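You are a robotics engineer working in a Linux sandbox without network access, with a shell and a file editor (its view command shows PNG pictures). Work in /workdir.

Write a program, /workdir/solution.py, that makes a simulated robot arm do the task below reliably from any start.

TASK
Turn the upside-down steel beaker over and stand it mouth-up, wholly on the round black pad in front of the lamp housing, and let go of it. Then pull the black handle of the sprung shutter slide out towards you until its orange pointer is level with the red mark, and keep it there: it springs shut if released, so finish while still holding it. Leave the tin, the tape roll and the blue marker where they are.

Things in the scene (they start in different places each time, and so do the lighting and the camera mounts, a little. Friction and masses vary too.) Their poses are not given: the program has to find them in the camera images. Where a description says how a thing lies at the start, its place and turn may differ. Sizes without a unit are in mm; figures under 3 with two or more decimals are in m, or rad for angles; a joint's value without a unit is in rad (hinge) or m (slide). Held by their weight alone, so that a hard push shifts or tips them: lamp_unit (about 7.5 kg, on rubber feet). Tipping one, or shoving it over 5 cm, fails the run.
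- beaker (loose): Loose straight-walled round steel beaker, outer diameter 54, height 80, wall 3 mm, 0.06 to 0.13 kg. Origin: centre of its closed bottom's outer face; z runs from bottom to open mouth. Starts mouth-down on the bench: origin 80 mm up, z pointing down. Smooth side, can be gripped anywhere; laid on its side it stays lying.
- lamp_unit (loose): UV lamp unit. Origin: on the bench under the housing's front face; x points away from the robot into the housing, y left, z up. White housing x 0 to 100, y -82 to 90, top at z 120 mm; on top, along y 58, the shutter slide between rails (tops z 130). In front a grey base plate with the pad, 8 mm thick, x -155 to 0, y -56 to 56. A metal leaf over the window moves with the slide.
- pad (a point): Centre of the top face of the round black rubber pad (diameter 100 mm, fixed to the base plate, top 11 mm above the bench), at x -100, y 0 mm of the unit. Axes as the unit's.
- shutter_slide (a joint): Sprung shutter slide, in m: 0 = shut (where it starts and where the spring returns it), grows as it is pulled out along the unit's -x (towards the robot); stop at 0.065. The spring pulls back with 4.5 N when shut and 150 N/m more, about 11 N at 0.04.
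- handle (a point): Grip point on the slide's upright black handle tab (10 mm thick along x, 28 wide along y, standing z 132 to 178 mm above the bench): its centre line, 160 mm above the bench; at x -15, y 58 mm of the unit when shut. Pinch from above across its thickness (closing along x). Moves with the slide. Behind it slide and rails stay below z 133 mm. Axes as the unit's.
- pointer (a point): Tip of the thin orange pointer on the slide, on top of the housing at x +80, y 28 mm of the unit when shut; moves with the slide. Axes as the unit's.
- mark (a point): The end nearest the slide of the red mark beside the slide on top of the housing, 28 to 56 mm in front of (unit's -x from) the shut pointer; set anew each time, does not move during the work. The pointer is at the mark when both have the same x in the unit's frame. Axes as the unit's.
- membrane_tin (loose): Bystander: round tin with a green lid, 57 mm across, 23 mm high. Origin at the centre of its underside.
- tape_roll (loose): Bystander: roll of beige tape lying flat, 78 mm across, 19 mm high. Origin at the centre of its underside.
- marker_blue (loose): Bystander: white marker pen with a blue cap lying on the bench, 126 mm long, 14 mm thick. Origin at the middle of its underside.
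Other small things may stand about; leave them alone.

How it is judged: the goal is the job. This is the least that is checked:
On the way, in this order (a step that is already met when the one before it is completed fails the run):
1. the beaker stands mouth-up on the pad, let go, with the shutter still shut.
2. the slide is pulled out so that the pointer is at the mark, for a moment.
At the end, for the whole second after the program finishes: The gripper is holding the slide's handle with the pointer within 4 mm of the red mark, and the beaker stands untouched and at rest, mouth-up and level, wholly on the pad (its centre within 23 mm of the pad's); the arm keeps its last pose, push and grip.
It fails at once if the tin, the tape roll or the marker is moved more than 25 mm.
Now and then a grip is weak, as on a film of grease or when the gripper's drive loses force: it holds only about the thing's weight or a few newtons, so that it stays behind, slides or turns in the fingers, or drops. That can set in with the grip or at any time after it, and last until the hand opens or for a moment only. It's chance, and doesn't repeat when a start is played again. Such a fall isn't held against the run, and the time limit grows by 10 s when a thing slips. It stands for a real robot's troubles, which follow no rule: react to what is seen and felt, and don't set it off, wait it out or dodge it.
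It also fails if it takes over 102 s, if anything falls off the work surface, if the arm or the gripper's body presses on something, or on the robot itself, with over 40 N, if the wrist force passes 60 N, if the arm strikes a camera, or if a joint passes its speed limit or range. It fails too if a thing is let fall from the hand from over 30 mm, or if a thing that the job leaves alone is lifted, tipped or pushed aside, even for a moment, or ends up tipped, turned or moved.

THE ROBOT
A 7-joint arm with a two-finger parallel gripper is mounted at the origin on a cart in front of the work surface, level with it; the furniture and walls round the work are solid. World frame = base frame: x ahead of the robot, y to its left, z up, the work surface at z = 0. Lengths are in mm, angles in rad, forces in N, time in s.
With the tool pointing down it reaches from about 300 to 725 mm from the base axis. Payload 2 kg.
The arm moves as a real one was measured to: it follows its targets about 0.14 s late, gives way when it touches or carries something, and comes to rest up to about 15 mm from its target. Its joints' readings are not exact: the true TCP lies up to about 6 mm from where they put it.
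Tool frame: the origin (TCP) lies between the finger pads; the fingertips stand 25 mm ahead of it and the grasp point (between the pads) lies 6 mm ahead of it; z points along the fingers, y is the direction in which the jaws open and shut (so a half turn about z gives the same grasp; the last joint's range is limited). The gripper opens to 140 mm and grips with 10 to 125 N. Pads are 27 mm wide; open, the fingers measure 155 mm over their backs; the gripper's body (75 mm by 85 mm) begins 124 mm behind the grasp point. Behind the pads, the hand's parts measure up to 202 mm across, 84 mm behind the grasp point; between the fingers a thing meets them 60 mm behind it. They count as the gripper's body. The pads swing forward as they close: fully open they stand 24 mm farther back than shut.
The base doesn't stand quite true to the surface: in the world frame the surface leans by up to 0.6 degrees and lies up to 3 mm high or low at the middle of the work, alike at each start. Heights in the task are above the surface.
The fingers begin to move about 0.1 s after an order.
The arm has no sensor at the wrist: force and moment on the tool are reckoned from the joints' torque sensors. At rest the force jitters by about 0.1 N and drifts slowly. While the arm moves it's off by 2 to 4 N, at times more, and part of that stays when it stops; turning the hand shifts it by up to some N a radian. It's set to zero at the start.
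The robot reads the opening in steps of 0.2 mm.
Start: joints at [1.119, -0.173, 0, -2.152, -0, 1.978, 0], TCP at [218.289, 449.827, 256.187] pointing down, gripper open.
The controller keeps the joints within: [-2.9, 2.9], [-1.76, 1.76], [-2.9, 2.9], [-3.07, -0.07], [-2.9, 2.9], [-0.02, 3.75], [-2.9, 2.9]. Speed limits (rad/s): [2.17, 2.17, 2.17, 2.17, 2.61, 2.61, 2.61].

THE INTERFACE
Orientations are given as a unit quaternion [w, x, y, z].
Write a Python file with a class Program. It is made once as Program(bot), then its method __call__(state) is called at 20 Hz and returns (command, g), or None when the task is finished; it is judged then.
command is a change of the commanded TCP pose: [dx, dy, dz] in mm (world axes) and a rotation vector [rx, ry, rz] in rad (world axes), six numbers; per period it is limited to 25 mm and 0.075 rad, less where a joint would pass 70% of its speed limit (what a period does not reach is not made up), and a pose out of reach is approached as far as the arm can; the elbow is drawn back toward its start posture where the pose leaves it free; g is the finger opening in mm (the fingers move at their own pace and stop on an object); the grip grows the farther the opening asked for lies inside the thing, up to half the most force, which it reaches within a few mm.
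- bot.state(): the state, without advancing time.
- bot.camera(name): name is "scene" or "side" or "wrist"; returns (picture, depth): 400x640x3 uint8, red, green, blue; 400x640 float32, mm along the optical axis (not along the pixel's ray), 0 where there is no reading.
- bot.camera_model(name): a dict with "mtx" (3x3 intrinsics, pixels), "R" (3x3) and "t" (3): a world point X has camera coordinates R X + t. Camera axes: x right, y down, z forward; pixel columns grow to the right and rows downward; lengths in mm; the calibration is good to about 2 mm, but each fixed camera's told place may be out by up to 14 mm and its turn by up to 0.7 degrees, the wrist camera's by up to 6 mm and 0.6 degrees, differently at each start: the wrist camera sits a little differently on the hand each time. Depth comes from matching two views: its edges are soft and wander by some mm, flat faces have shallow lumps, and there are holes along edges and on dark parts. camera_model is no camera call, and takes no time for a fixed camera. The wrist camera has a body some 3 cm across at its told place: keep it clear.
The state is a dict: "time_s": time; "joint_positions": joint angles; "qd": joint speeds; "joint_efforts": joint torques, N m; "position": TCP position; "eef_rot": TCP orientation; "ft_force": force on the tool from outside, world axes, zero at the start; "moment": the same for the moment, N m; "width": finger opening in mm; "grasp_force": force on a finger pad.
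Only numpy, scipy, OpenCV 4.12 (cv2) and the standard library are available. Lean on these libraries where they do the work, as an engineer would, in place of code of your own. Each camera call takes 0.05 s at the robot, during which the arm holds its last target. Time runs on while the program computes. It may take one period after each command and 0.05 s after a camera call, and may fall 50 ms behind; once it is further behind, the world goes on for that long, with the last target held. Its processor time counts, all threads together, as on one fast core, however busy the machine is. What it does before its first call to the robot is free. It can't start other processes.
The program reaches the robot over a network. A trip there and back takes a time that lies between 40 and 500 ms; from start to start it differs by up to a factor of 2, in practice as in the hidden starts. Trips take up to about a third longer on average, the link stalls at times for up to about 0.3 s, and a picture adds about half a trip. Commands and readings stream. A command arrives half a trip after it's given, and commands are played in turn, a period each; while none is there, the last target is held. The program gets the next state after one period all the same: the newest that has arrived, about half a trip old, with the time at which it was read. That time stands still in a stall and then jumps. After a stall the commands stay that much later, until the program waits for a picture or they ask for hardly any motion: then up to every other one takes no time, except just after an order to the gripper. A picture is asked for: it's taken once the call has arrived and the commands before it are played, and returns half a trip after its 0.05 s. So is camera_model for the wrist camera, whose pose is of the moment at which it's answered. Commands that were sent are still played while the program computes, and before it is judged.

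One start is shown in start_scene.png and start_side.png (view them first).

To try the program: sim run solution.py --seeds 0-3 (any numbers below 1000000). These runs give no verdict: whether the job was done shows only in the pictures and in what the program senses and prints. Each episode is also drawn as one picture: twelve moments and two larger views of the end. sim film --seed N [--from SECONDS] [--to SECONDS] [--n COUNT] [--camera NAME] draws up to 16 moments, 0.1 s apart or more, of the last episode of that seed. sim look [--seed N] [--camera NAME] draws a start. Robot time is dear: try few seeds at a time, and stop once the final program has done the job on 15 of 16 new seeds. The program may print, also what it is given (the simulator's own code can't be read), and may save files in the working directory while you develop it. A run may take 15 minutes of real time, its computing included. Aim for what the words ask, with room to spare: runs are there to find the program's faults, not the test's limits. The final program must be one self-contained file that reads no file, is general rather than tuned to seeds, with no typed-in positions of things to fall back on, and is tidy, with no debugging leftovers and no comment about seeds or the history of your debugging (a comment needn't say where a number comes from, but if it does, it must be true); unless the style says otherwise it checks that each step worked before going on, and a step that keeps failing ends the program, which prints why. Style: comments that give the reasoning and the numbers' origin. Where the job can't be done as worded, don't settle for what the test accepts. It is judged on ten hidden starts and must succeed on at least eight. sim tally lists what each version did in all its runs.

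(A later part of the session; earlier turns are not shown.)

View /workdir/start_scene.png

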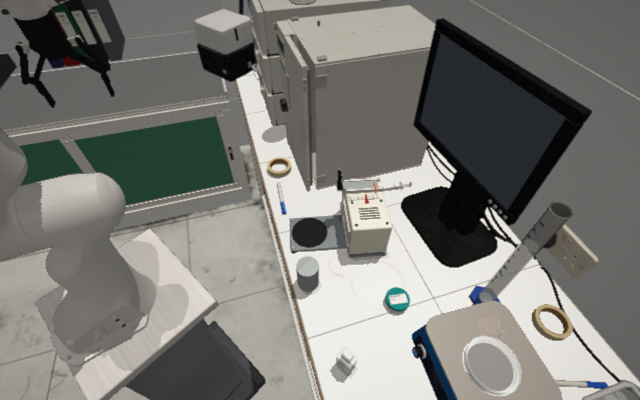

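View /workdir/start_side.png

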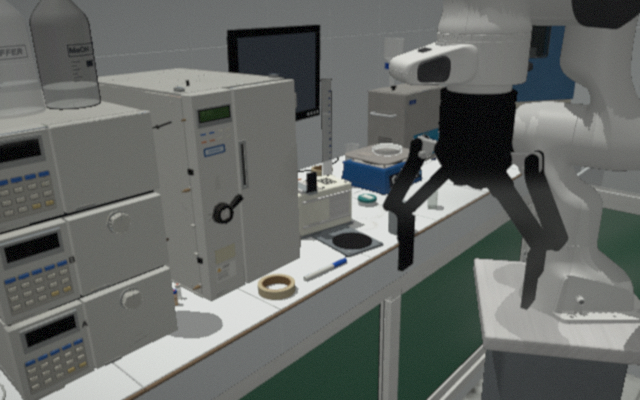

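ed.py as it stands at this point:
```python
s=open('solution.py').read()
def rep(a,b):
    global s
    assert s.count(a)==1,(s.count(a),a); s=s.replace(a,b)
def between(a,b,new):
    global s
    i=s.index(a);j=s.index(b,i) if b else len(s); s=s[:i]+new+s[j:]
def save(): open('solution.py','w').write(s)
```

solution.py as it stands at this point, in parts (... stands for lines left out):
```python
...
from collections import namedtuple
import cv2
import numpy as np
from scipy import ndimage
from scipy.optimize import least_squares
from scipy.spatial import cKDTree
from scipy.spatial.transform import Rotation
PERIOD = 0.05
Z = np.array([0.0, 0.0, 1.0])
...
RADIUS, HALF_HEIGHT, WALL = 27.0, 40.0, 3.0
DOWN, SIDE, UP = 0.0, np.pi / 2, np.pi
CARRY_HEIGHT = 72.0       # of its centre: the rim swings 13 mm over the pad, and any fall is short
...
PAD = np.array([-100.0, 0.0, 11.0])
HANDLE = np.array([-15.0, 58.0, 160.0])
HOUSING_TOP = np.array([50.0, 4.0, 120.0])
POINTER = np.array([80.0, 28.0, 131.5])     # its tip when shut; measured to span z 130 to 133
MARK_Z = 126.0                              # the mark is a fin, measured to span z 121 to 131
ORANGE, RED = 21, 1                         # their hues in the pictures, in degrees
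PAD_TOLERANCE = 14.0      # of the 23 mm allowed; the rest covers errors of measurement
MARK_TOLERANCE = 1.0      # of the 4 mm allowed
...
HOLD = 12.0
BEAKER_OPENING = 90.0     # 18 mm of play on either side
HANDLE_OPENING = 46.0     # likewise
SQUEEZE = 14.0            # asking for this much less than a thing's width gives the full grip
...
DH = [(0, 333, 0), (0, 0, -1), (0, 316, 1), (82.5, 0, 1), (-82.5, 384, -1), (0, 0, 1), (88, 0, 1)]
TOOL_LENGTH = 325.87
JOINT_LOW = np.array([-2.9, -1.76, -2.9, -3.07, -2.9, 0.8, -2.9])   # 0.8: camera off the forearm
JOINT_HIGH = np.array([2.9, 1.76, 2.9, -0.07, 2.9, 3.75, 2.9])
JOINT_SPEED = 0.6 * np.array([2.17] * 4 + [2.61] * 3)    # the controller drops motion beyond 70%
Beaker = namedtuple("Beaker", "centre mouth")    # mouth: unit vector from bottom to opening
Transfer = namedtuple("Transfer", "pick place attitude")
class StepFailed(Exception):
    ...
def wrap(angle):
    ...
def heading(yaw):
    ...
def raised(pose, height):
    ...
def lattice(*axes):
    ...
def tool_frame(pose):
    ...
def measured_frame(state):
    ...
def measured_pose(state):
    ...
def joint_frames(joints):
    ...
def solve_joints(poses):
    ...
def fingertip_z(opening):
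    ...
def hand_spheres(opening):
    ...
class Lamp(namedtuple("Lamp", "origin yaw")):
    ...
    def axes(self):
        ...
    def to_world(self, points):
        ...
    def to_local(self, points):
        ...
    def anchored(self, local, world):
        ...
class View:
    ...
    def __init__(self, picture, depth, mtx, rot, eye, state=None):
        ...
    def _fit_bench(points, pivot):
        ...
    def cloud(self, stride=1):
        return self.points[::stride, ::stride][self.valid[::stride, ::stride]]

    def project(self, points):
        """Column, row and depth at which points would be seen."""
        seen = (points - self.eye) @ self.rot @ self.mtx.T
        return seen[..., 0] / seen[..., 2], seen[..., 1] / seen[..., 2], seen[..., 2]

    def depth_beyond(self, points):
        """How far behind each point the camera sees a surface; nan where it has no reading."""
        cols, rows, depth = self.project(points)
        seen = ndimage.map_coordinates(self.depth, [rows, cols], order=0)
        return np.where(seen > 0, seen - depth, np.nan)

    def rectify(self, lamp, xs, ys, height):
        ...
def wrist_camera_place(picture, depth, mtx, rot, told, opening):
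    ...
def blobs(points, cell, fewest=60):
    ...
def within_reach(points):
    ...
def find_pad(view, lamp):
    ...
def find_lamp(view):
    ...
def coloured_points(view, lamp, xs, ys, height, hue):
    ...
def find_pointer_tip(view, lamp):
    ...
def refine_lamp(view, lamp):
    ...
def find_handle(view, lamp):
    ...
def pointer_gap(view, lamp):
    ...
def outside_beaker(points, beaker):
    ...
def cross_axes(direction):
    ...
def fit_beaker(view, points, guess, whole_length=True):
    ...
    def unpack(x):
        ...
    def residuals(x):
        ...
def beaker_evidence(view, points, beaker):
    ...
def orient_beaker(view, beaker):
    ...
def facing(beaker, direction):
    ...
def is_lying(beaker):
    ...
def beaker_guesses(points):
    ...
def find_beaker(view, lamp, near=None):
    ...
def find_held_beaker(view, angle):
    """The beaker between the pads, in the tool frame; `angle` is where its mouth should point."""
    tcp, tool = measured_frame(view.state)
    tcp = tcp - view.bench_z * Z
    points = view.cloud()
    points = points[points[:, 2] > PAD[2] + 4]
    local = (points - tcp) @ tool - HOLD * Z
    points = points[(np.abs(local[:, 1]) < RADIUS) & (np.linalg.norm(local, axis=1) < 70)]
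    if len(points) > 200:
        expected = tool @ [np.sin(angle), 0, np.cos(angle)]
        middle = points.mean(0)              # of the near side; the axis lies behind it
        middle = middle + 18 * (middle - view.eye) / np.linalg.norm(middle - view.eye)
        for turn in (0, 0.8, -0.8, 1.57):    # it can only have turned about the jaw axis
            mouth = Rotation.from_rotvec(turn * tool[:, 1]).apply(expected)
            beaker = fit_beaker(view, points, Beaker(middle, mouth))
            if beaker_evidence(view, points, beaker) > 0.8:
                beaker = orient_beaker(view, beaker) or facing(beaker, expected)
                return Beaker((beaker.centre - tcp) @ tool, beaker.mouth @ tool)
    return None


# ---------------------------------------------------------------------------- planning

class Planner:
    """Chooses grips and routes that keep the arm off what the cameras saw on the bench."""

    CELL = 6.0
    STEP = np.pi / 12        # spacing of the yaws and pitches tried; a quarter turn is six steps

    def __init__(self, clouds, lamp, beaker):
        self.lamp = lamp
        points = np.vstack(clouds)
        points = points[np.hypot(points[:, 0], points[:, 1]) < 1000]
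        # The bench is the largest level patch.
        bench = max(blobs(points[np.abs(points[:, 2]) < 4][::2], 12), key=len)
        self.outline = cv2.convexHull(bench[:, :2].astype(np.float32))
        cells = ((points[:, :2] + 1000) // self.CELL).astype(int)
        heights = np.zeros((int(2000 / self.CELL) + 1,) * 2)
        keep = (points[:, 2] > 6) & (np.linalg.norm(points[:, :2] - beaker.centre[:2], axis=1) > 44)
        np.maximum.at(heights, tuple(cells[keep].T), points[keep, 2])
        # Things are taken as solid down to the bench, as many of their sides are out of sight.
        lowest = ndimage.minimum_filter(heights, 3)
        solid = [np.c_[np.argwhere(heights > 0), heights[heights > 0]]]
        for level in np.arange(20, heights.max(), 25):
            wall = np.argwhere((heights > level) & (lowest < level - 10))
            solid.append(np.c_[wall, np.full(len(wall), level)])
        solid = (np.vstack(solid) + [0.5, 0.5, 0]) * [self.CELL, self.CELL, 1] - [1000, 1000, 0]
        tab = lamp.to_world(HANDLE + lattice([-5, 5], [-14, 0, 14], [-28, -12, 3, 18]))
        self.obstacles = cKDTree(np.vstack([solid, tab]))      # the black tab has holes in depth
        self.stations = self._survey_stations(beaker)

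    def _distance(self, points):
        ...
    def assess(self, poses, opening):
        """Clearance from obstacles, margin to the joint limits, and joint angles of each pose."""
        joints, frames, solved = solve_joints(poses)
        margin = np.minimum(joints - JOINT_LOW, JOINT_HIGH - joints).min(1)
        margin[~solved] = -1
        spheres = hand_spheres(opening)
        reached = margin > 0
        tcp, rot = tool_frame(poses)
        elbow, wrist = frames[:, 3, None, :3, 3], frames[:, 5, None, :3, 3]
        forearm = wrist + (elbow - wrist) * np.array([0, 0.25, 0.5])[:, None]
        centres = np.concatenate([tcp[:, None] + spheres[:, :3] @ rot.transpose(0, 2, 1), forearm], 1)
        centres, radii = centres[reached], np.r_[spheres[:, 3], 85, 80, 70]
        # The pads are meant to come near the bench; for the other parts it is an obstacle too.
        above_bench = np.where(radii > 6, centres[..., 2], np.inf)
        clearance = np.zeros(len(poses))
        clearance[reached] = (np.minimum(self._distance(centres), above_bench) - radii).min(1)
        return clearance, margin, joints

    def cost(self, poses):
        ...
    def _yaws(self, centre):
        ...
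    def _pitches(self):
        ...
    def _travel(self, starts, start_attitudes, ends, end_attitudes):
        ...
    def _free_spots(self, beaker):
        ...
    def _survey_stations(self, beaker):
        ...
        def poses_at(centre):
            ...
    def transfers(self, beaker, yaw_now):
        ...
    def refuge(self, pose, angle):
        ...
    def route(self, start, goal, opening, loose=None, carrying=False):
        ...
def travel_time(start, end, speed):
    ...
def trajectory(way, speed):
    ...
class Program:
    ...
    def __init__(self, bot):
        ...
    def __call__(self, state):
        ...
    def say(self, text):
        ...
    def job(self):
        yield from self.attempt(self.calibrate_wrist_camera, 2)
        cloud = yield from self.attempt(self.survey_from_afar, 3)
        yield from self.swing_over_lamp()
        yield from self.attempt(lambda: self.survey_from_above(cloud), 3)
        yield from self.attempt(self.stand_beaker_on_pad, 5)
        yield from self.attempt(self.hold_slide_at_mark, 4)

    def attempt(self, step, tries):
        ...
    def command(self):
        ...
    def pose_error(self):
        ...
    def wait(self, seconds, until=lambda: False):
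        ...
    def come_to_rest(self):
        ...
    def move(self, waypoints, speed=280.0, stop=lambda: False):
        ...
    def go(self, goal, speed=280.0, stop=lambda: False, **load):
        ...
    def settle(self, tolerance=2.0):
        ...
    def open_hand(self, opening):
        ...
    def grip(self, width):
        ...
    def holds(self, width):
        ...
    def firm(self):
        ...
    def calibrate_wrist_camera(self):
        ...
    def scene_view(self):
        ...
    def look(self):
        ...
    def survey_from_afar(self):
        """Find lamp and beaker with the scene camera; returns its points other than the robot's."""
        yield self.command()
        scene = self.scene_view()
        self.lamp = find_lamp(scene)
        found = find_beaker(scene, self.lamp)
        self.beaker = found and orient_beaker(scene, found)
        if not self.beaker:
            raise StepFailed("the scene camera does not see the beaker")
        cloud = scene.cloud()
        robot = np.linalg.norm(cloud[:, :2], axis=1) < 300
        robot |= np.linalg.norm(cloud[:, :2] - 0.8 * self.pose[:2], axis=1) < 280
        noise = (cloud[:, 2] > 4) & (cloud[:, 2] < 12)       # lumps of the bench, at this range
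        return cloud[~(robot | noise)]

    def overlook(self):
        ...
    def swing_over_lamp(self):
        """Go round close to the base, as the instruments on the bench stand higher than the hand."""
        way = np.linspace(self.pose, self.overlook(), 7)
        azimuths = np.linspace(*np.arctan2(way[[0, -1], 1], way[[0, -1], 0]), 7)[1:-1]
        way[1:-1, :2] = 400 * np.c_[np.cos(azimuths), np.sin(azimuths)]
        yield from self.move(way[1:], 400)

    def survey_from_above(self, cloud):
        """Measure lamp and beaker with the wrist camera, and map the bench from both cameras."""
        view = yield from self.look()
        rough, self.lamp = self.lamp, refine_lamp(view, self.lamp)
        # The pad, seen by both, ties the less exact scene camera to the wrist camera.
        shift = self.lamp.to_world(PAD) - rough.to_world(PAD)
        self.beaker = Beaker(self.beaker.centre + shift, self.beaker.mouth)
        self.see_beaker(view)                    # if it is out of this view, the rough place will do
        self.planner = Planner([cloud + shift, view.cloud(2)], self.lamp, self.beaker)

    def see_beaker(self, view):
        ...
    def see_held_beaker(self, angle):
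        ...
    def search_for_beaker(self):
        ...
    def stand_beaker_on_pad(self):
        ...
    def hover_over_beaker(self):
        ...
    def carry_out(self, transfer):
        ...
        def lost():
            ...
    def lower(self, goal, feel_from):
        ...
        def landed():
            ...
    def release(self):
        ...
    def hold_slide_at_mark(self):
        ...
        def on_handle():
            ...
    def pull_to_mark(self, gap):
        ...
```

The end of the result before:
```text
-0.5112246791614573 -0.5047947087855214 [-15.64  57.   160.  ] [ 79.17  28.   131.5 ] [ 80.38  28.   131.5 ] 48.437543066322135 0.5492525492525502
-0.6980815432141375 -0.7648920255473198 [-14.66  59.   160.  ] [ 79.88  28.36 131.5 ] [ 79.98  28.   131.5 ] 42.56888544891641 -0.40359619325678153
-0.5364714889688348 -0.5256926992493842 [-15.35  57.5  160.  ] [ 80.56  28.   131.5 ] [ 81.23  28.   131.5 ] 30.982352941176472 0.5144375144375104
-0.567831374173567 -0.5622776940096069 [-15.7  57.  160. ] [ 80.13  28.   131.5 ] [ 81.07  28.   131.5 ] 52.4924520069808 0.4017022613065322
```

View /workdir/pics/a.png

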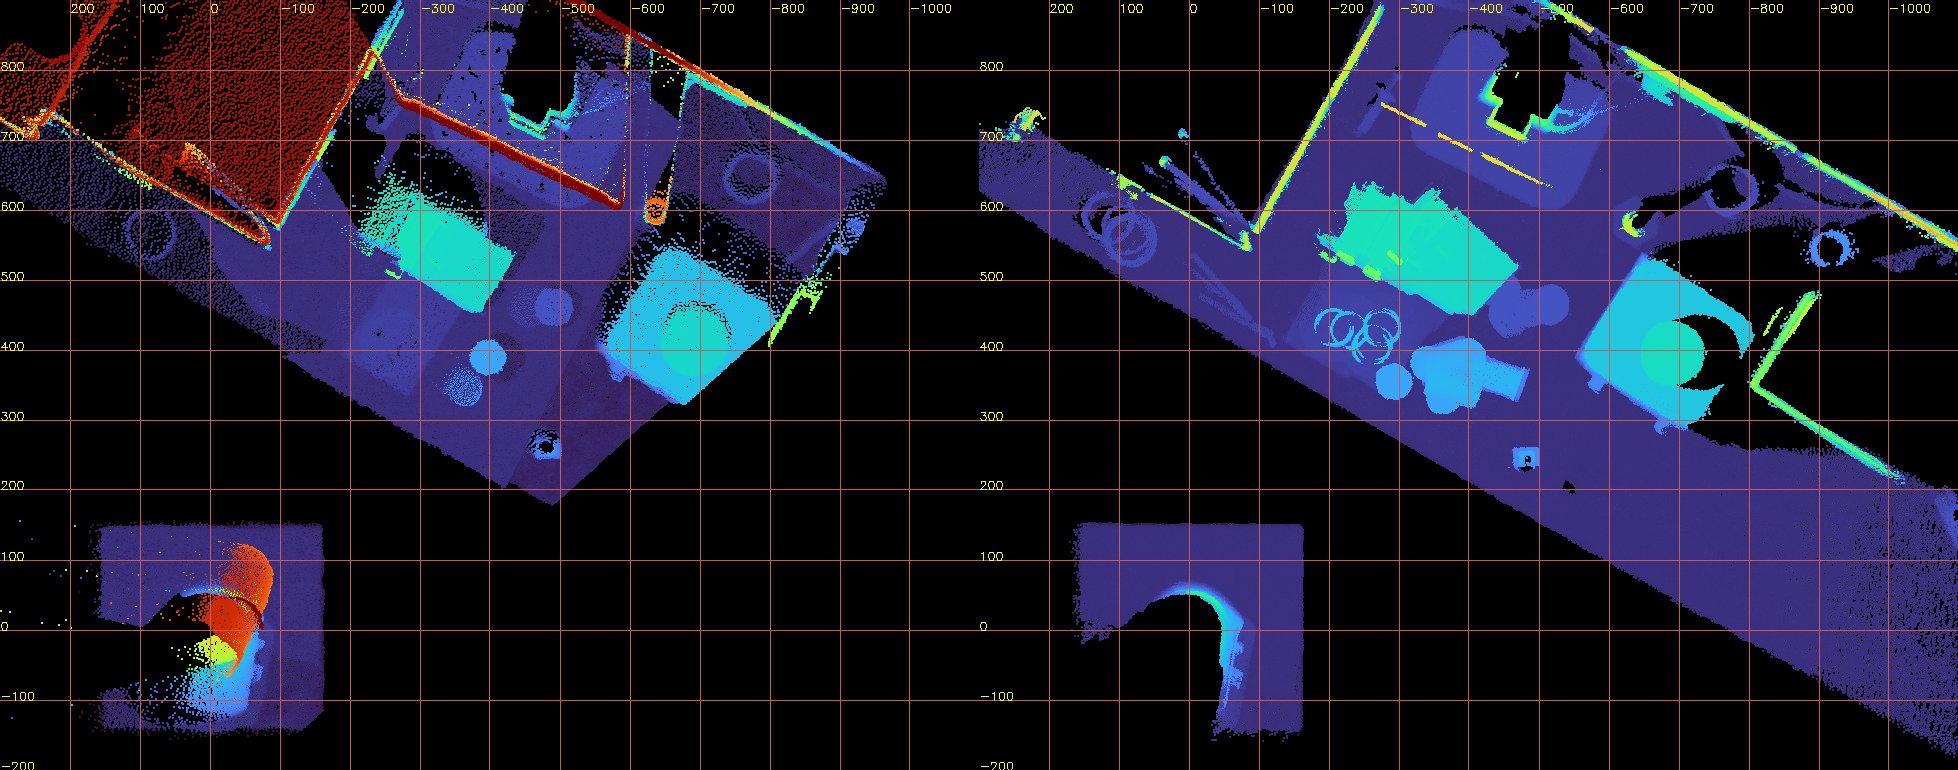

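```bash
cd /workdir; python3 - <<'E'
from ed import *
rep('''    def __init__(self, clouds, lamp, beaker):
        self.lamp = lamp
        points = np.vstack(clouds)
''','''    def __init__(self, points, views, lamp, beaker):
        self.lamp = lamp
''')
rep('''        # Things are taken as solid down''','''        # Ground outside every picture is taken to carry things as tall as the lamp's housing.
        ground = lattice(*[np.arange(len(heights)) * self.CELL - 1000] * 2, [0])
        unseen = ~np.any([view.shows(ground) for view in views], 0).reshape(heights.shape)
        heights[unseen] = np.maximum(heights[unseen], HOUSING_TOP[2])
        # Things are taken as solid down''')
rep('''    def depth_beyond''','''    def shows(self, points):
        cols, rows, depth = self.project(points)
        height, width = self.depth.shape
        return (depth > 0) & (cols >= 0) & (cols < width) & (rows >= 0) & (rows < height)

    def depth_beyond''')
rep('''        clearance = np.zeros(len(poses))
        clearance[reached] = (np.minimum(self._distance(centres), above_bench) - radii).min(1)
''','''        inside_fence = self.FENCE - np.hypot(centres[..., 0], centres[..., 1])
        room = np.min([self._distance(centres), above_bench, inside_fence], 0)
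        clearance = np.zeros(len(poses))
        clearance[reached] = (room - radii).min(1)
''')
rep("    CELL = 6.0\n","    CELL = 6.0               # of the height map\n    FENCE = 850.0            # farther from the base than this, the views miss tall things\n")
rep("cloud = yield from self.attempt(self.survey_from_afar, 3)","scene, cloud = yield from self.attempt(self.survey_from_afar, 3)")
rep("self.survey_from_above(cloud)","self.survey_from_above(scene, cloud)")
rep("def survey_from_above(self, cloud)","def survey_from_above(self, scene, cloud)")
rep("return cloud[~(robot | noise)]","return scene, cloud[~(robot | noise)]")
rep("returns its points other than the robot's.","returns its view and the points to avoid.")
rep("self.planner = Planner([cloud + shift, view.cloud(2)], self.lamp, self.beaker)","points = np.vstack([cloud + shift, view.cloud(2)])\n        self.planner = Planner(points, [scene, view], self.lamp, self.beaker)")
save()
E
cat > fault_tail.py <<'E'

_Q=Program
class Program(_Q):
    n=0;t0=None;was=False;fired=None
    def __call__(s,st):
        r=_Q.__call__(s,st)
        if r is None: return r
        f=st['grasp_force']>30
        if f and not s.was and s.fired is None: s.n+=1;s.t0=st['time_s']
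        s.was=f
        n,dt,w,dur=FAULT
        if s.n==n and s.fired is None and st['time_s']>s.t0+dt: s.fired=st['time_s'];s.say(f'FAULT {FAULT} at {s.pose}')
        if s.fired and st['time_s']<s.fired+dur: return r[0],max(w,r[1])
        return r
E
cat > f.sh <<'E'
(cat solution.py dbg_tail.py; echo "FAULT=($2)"; cat fault_tail.py) > fault_$1.py; sim run fault_$1.py --seeds $1 | grep -v -e settled -e release
E
rm data/r_*; sh f.sh 4 1,3.2,62,.4; sh f.sh 5 2,3.4,62,.4; sh f.sh 6 2,4.0,62,.4;  sh f.sh 7 3,1.6,60,.8
```

```text
seed 4: ran (52.75 s, 0.23 s of it while the program computed)
  peaks (forces smoothed over 0.04 s; joint_speed as a share of its limit): {'wrist_N': 12.58, 'joint_speed': 0.66}
  printed:
    data/r_1799217260149651.pkl
      4.3 s  see True [ 403.03 -361.89   39.55] [-0.01 -0.01 -1.  ] bench 1.6
      8.7 s  see True [ 401.16 -363.7    39.6 ] [ 0. -0. -1.] bench 2.2
      8.7 s  [ 401.16 -363.7    39.6    -1.78    0.79] -> [ 363.03 -471.89   27.     -3.01   -0.79] -1.57 clr (array([25., 25.]), array([0.48, 0.86]))
       held (array([-2.97,  0.4 , 14.64]), array([-0.71,  0.01,  0.7 ]), -0.4) 51.988 62.9
     15.1 s  FAULT (1, 3.2, 62, 0.4) at [ 374.92 -438.15   71.9    -2.63   -0.3 ]
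     15.4 s  trying again: the beaker slipped from the hand
     22.4 s  see True [ 356.01 -446.41   25.98] [ 0.84  0.54 -0.01] bench 4.1
     22.4 s  [ 356.01 -446.41   25.98    0.57   -0.52] -> [ 490.89 -235.6    51.      0.6     1.05] 3.14 clr (array([24.52, 24.85]), array([1.12, 0.26]))
       held (array([ 2.81,  0.05, 14.28]), array([ 0.87, -0.01, -0.5 ]), 0.1) 51.332 62.2
       held (array([ 2.23,  0.02, 14.38]), array([ 0.87,  0.01, -0.5 ]), -0.2) 51.332 62.3
     36.2 s  see False [ 490.89 -235.6    51.  ] [0. 0. 1.] bench 3.0
     36.2 s  trying again: the beaker is not where it was put
     39.5 s  the beaker stands mouth-up, 1.1 mm from the pad's centre
       gap 51.63 t 41.3 [1.24 1.13 0.29] 45.92 0.0
     41.3 s  the mark is 51.6 mm from the pointer
       gap 21.34 t 46.7 [ 7.22 -4.22 -0.87] 8.200000000000001 60.8
       gap 4.90 t 48.3 [ 9.8  -5.9  -1.63] 8.200000000000001 61.4
       gap 1.36 t 49.6 [10.61 -6.   -1.23] 8.200000000000001 61.8
       gap 0.33 t 50.7 [11.   -5.88 -1.59] 8.200000000000001 61.9
       gap 0.34 t 51.4 [11.06 -6.09 -1.7 ] 8.200000000000001 61.9
     51.4 s  holding the pointer +0.3 mm from the mark
     51.4 s  done
seed 4 drawn, picture: /workdir/pics/film_15_4.png
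1 run
seed 5: ran (72.59 s, 0.31 s of it while the program computed)
  peaks (forces smoothed over 0.04 s; joint_speed as a share of its limit): {'wrist_N': 12.94, 'joint_speed': 0.65}
  printed:
    data/r_1799217350227850.pkl
      4.9 s  see True [ 359.26 -351.93   40.02] [ 0.  0. -1.] bench -1.1
      7.5 s  see True [ 358.48 -356.81   40.05] [-0.01  0.   -1.  ] bench 1.8
      7.5 s  [ 358.48 -356.81   40.05    1.58   -1.05] -> [ 349.26 -451.93   27.     -0.91    0.52] 1.57 clr (array([12.89, 25.  ]), array([0.45, 0.35]))
       held (array([ 0.45,  0.36, 13.11]), array([ 0.86, -0.  ,  0.5 ]), -0.3) 50.676 62.3
       held (array([ 0.05,  0.19, 13.05]), array([ 0.86, -0.  ,  0.51]), -0.6) 50.676 62.2
     23.4 s  see True [ 342.28 -457.82   26.41] [ 0.61 -0.79 -0.  ] bench 0.6
     26.3 s  see True [ 342.04 -456.68   26.41] [ 0.6  -0.8  -0.01] bench 3.3
     26.3 s  [ 342.04 -456.68   26.41   -0.92   -0.52] -> [ 383.68 -264.81   51.      0.7     1.05] 3.14 clr (array([25.  , 23.45]), array([0.77, 0.21]))
       held (array([28.92, -0.12, 56.28]), array([ 0.87, -0.  , -0.49]), -0.5) 40.016000000000005 0.0
     32.1 s  trying again: the beaker slid in the fingers as they lifted it
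     33.9 s  FAULT (2, 3.4, 62, 0.4) at [ 342.04 -456.68  183.12   -0.92   -0.06]
     40.9 s  see True [ 341.87 -457.06   26.45] [ 0.6  -0.8  -0.01] bench 3.4
     40.9 s  [ 341.87 -457.06   26.45   -0.93   -0.52] -> [ 383.68 -264.81   51.      0.7     1.05] 3.14 clr (array([25.  , 23.45]), array([0.77, 0.21]))
       held (array([ 2.29,  0.51, 15.87]), array([ 0.83,  0.  , -0.56]), 3.9) 51.168 68.7
       held (array([ 1.77,  0.27, 16.08]), array([ 0.83,  0.  , -0.55]), 3.4) 51.168 68.8
     57.5 s  see True [ 379.63 -260.36   49.54] [-0. -0.  1.] bench 2.3
     57.5 s  the beaker stands mouth-up, 6.0 mm from the pad's centre
       gap 48.26 t 60.4 [-0.09  0.76  1.02] 45.92 0.0
     60.4 s  the mark is 48.3 mm from the pointer
       gap 19.88 t 66.7 [ 8.57 -4.59 -2.97] 8.200000000000001 60.7
       gap 3.78 t 68.2 [10.82 -5.9  -4.12] 8.036 60.8
       gap 1.00 t 69.4 [10.73 -6.17 -4.03] 8.036 60.8
       gap 0.27 t 70.5 [10.9  -6.12 -3.99] 8.036 60.8
       gap 0.28 t 71.2 [10.73 -6.22 -4.28] 8.036 60.8
     71.2 s  holding the pointer +0.3 mm from the mark
     71.2 s  done
seed 5 drawn, picture: /workdir/pics/film_16_5.png
1 run
seed 6: ran (33.68 s, 0.18 s of it while the program computed)
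  peaks (forces smoothed over 0.04 s; joint_speed as a share of its limit): {'wrist_N': 4.81, 'joint_speed': 0.73}
  printed:
    data/r_1799217488040570.pkl
      4.3 s  see False [ 287.77 -366.14   40.33] [-0.    0.01 -1.  ] bench 0.5
      8.9 s  see True [ 282.9  -366.18   40.08] [ 0.   -0.01 -1.  ] bench -0.1
      8.9 s  [ 282.9  -366.18   40.08   -2.21    0.79] -> [ 347.77 -426.14   27.     -2.98   -0.79] -1.57 clr (array([25.  , 22.94]), array([0.37, 0.72]))
       held (array([ 0.16,  0.18, 13.03]), array([-0.7 ,  0.  ,  0.71]), 0.2) 50.512 62.0
       held (array([ 0.54,  0.3 , 13.02]), array([-0.7 ,  0.01,  0.72]), 0.7) 50.512 62.1
     22.8 s  trying again: the arm does not reach its target
     26.8 s  trying again: the beaker is nowhere to be seen
     28.5 s  trying again: the beaker is nowhere to be seen
     30.2 s  trying again: the beaker is nowhere to be seen
     32.0 s  giving up: the beaker is nowhere to be seen
seed 6 drawn, picture: /workdir/pics/film_17_6.png
1 run
seed 7: ran (87.46 s, 0.35 s of it while the program computed)
  peaks (forces smoothed over 0.04 s; joint_speed as a share of its limit): {'wrist_N': 12.43, 'joint_speed': 0.7}
  printed:
    data/r_1799217553595131.pkl
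      4.4 s  see True [ 374.14 -430.08   40.36] [ 0.    0.01 -1.  ] bench -1.9
      7.4 s  see True [ 376.35 -428.14   40.3 ] [-0.  0. -1.] bench 0.0
      7.4 s  [ 376.35 -428.14   40.3    -0.33    0.79] -> [ 354.14 -430.08   27.     -2.98   -0.79] -1.57 clr (array([25., 25.]), array([0.4 , 0.75]))
       held (array([-0.54,  0.23, 11.96]), array([-0.71, -0.01,  0.7 ]), -0.4) 51.332 62.2
       held (array([-0.02,  0.51, 11.79]), array([-0.71,  0.  ,  0.71]), 0.0) 51.332 62.2
     26.0 s  see True [ 355.57 -436.97   26.57] [ 0.99  0.17 -0.01] bench 2.1
     29.2 s  see True [ 355.04 -437.22   26.42] [ 0.98  0.18 -0.01] bench 2.0
     29.2 s  [ 355.04 -437.22   26.42   -2.96    0.52] -> [ 414.19 -212.54   51.     -2.57   -1.05] 3.14 clr (array([25.  , 23.85]), array([0.4 , 0.53]))
       held (array([-3.98,  0.29, 15.88]), array([-0.85,  0.  , -0.52]), -1.3) 50.84 68.6
     35.0 s  FAULT (3, 1.6, 60, 0.8) at [ 378.86 -346.73   72.02   -2.8    -0.11]
     35.3 s  trying again: the beaker slipped from the hand
     40.6 s  see True [ 384.52 -312.76   26.68] [ 0.9   0.44 -0.01] bench 1.3
     40.6 s  [ 384.52 -312.76   26.68   -2.68   -0.79] -> [ 354.14 -430.08   27.     -2.98   -0.79] -1.57 clr (array([23.06, 25.  ]), array([0.63, 0.75]))
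       held (array([ 0.91,  0.09, 14.08]), array([-0.7 ,  0.01,  0.71]), 0.6) 51.824000000000005 63.5
       held (array([ 2.06,  0.21, 13.03]), array([-0.7 , -0.01,  0.72]), 0.9) 51.824000000000005 63.5
     54.5 s  see True [ 355.   -431.19   26.54] [ 0.99  0.16 -0.01] bench 2.1
     57.7 s  see True [ 353.65 -431.86   26.41] [ 0.99  0.16 -0.01] bench 2.0
     57.7 s  [ 353.65 -431.86   26.41   -2.98    0.52] -> [ 414.19 -212.54   51.     -2.57   -1.05] 3.14 clr (array([25.  , 23.85]), array([0.38, 0.53]))
       held (array([-3.75,  0.07, 13.58]), array([-0.87,  0.01, -0.49]), 0.5) 51.496 62.2
       held (array([-3.2 ,  0.17, 13.75]), array([-0.87, -0.01, -0.49]), 0.7) 51.496 62.2
     71.8 s  see True [ 416.53 -212.69   50.9 ] [ 0.01 -0.01  1.  ] bench 1.8
     71.8 s  the beaker stands mouth-up, 2.3 mm from the pad's centre
       gap 50.58 t 76.2 [ 0.98 -0.67  0.72] 45.92 0.0
     76.2 s  the mark is 50.6 mm from the pointer
       gap 22.28 t 81.4 [ 8.37 -5.26 -0.42] 8.364 60.7
       gap 4.44 t 83.0 [10.81 -6.97 -2.11] 8.364 61.0
       gap 1.14 t 84.2 [10.75 -7.61 -0.94] 8.364 61.0
       gap 0.34 t 85.3 [11.04 -7.94 -0.89] 8.364 61.0
       gap 0.37 t 86.0 [10.68 -7.84 -0.94] 8.364 61.0
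     86.0 s  holding the pointer +0.4 mm from the mark
     86.0 s  done
seed 7 drawn, picture: /workdir/pics/film_18_7.png
1 run
```

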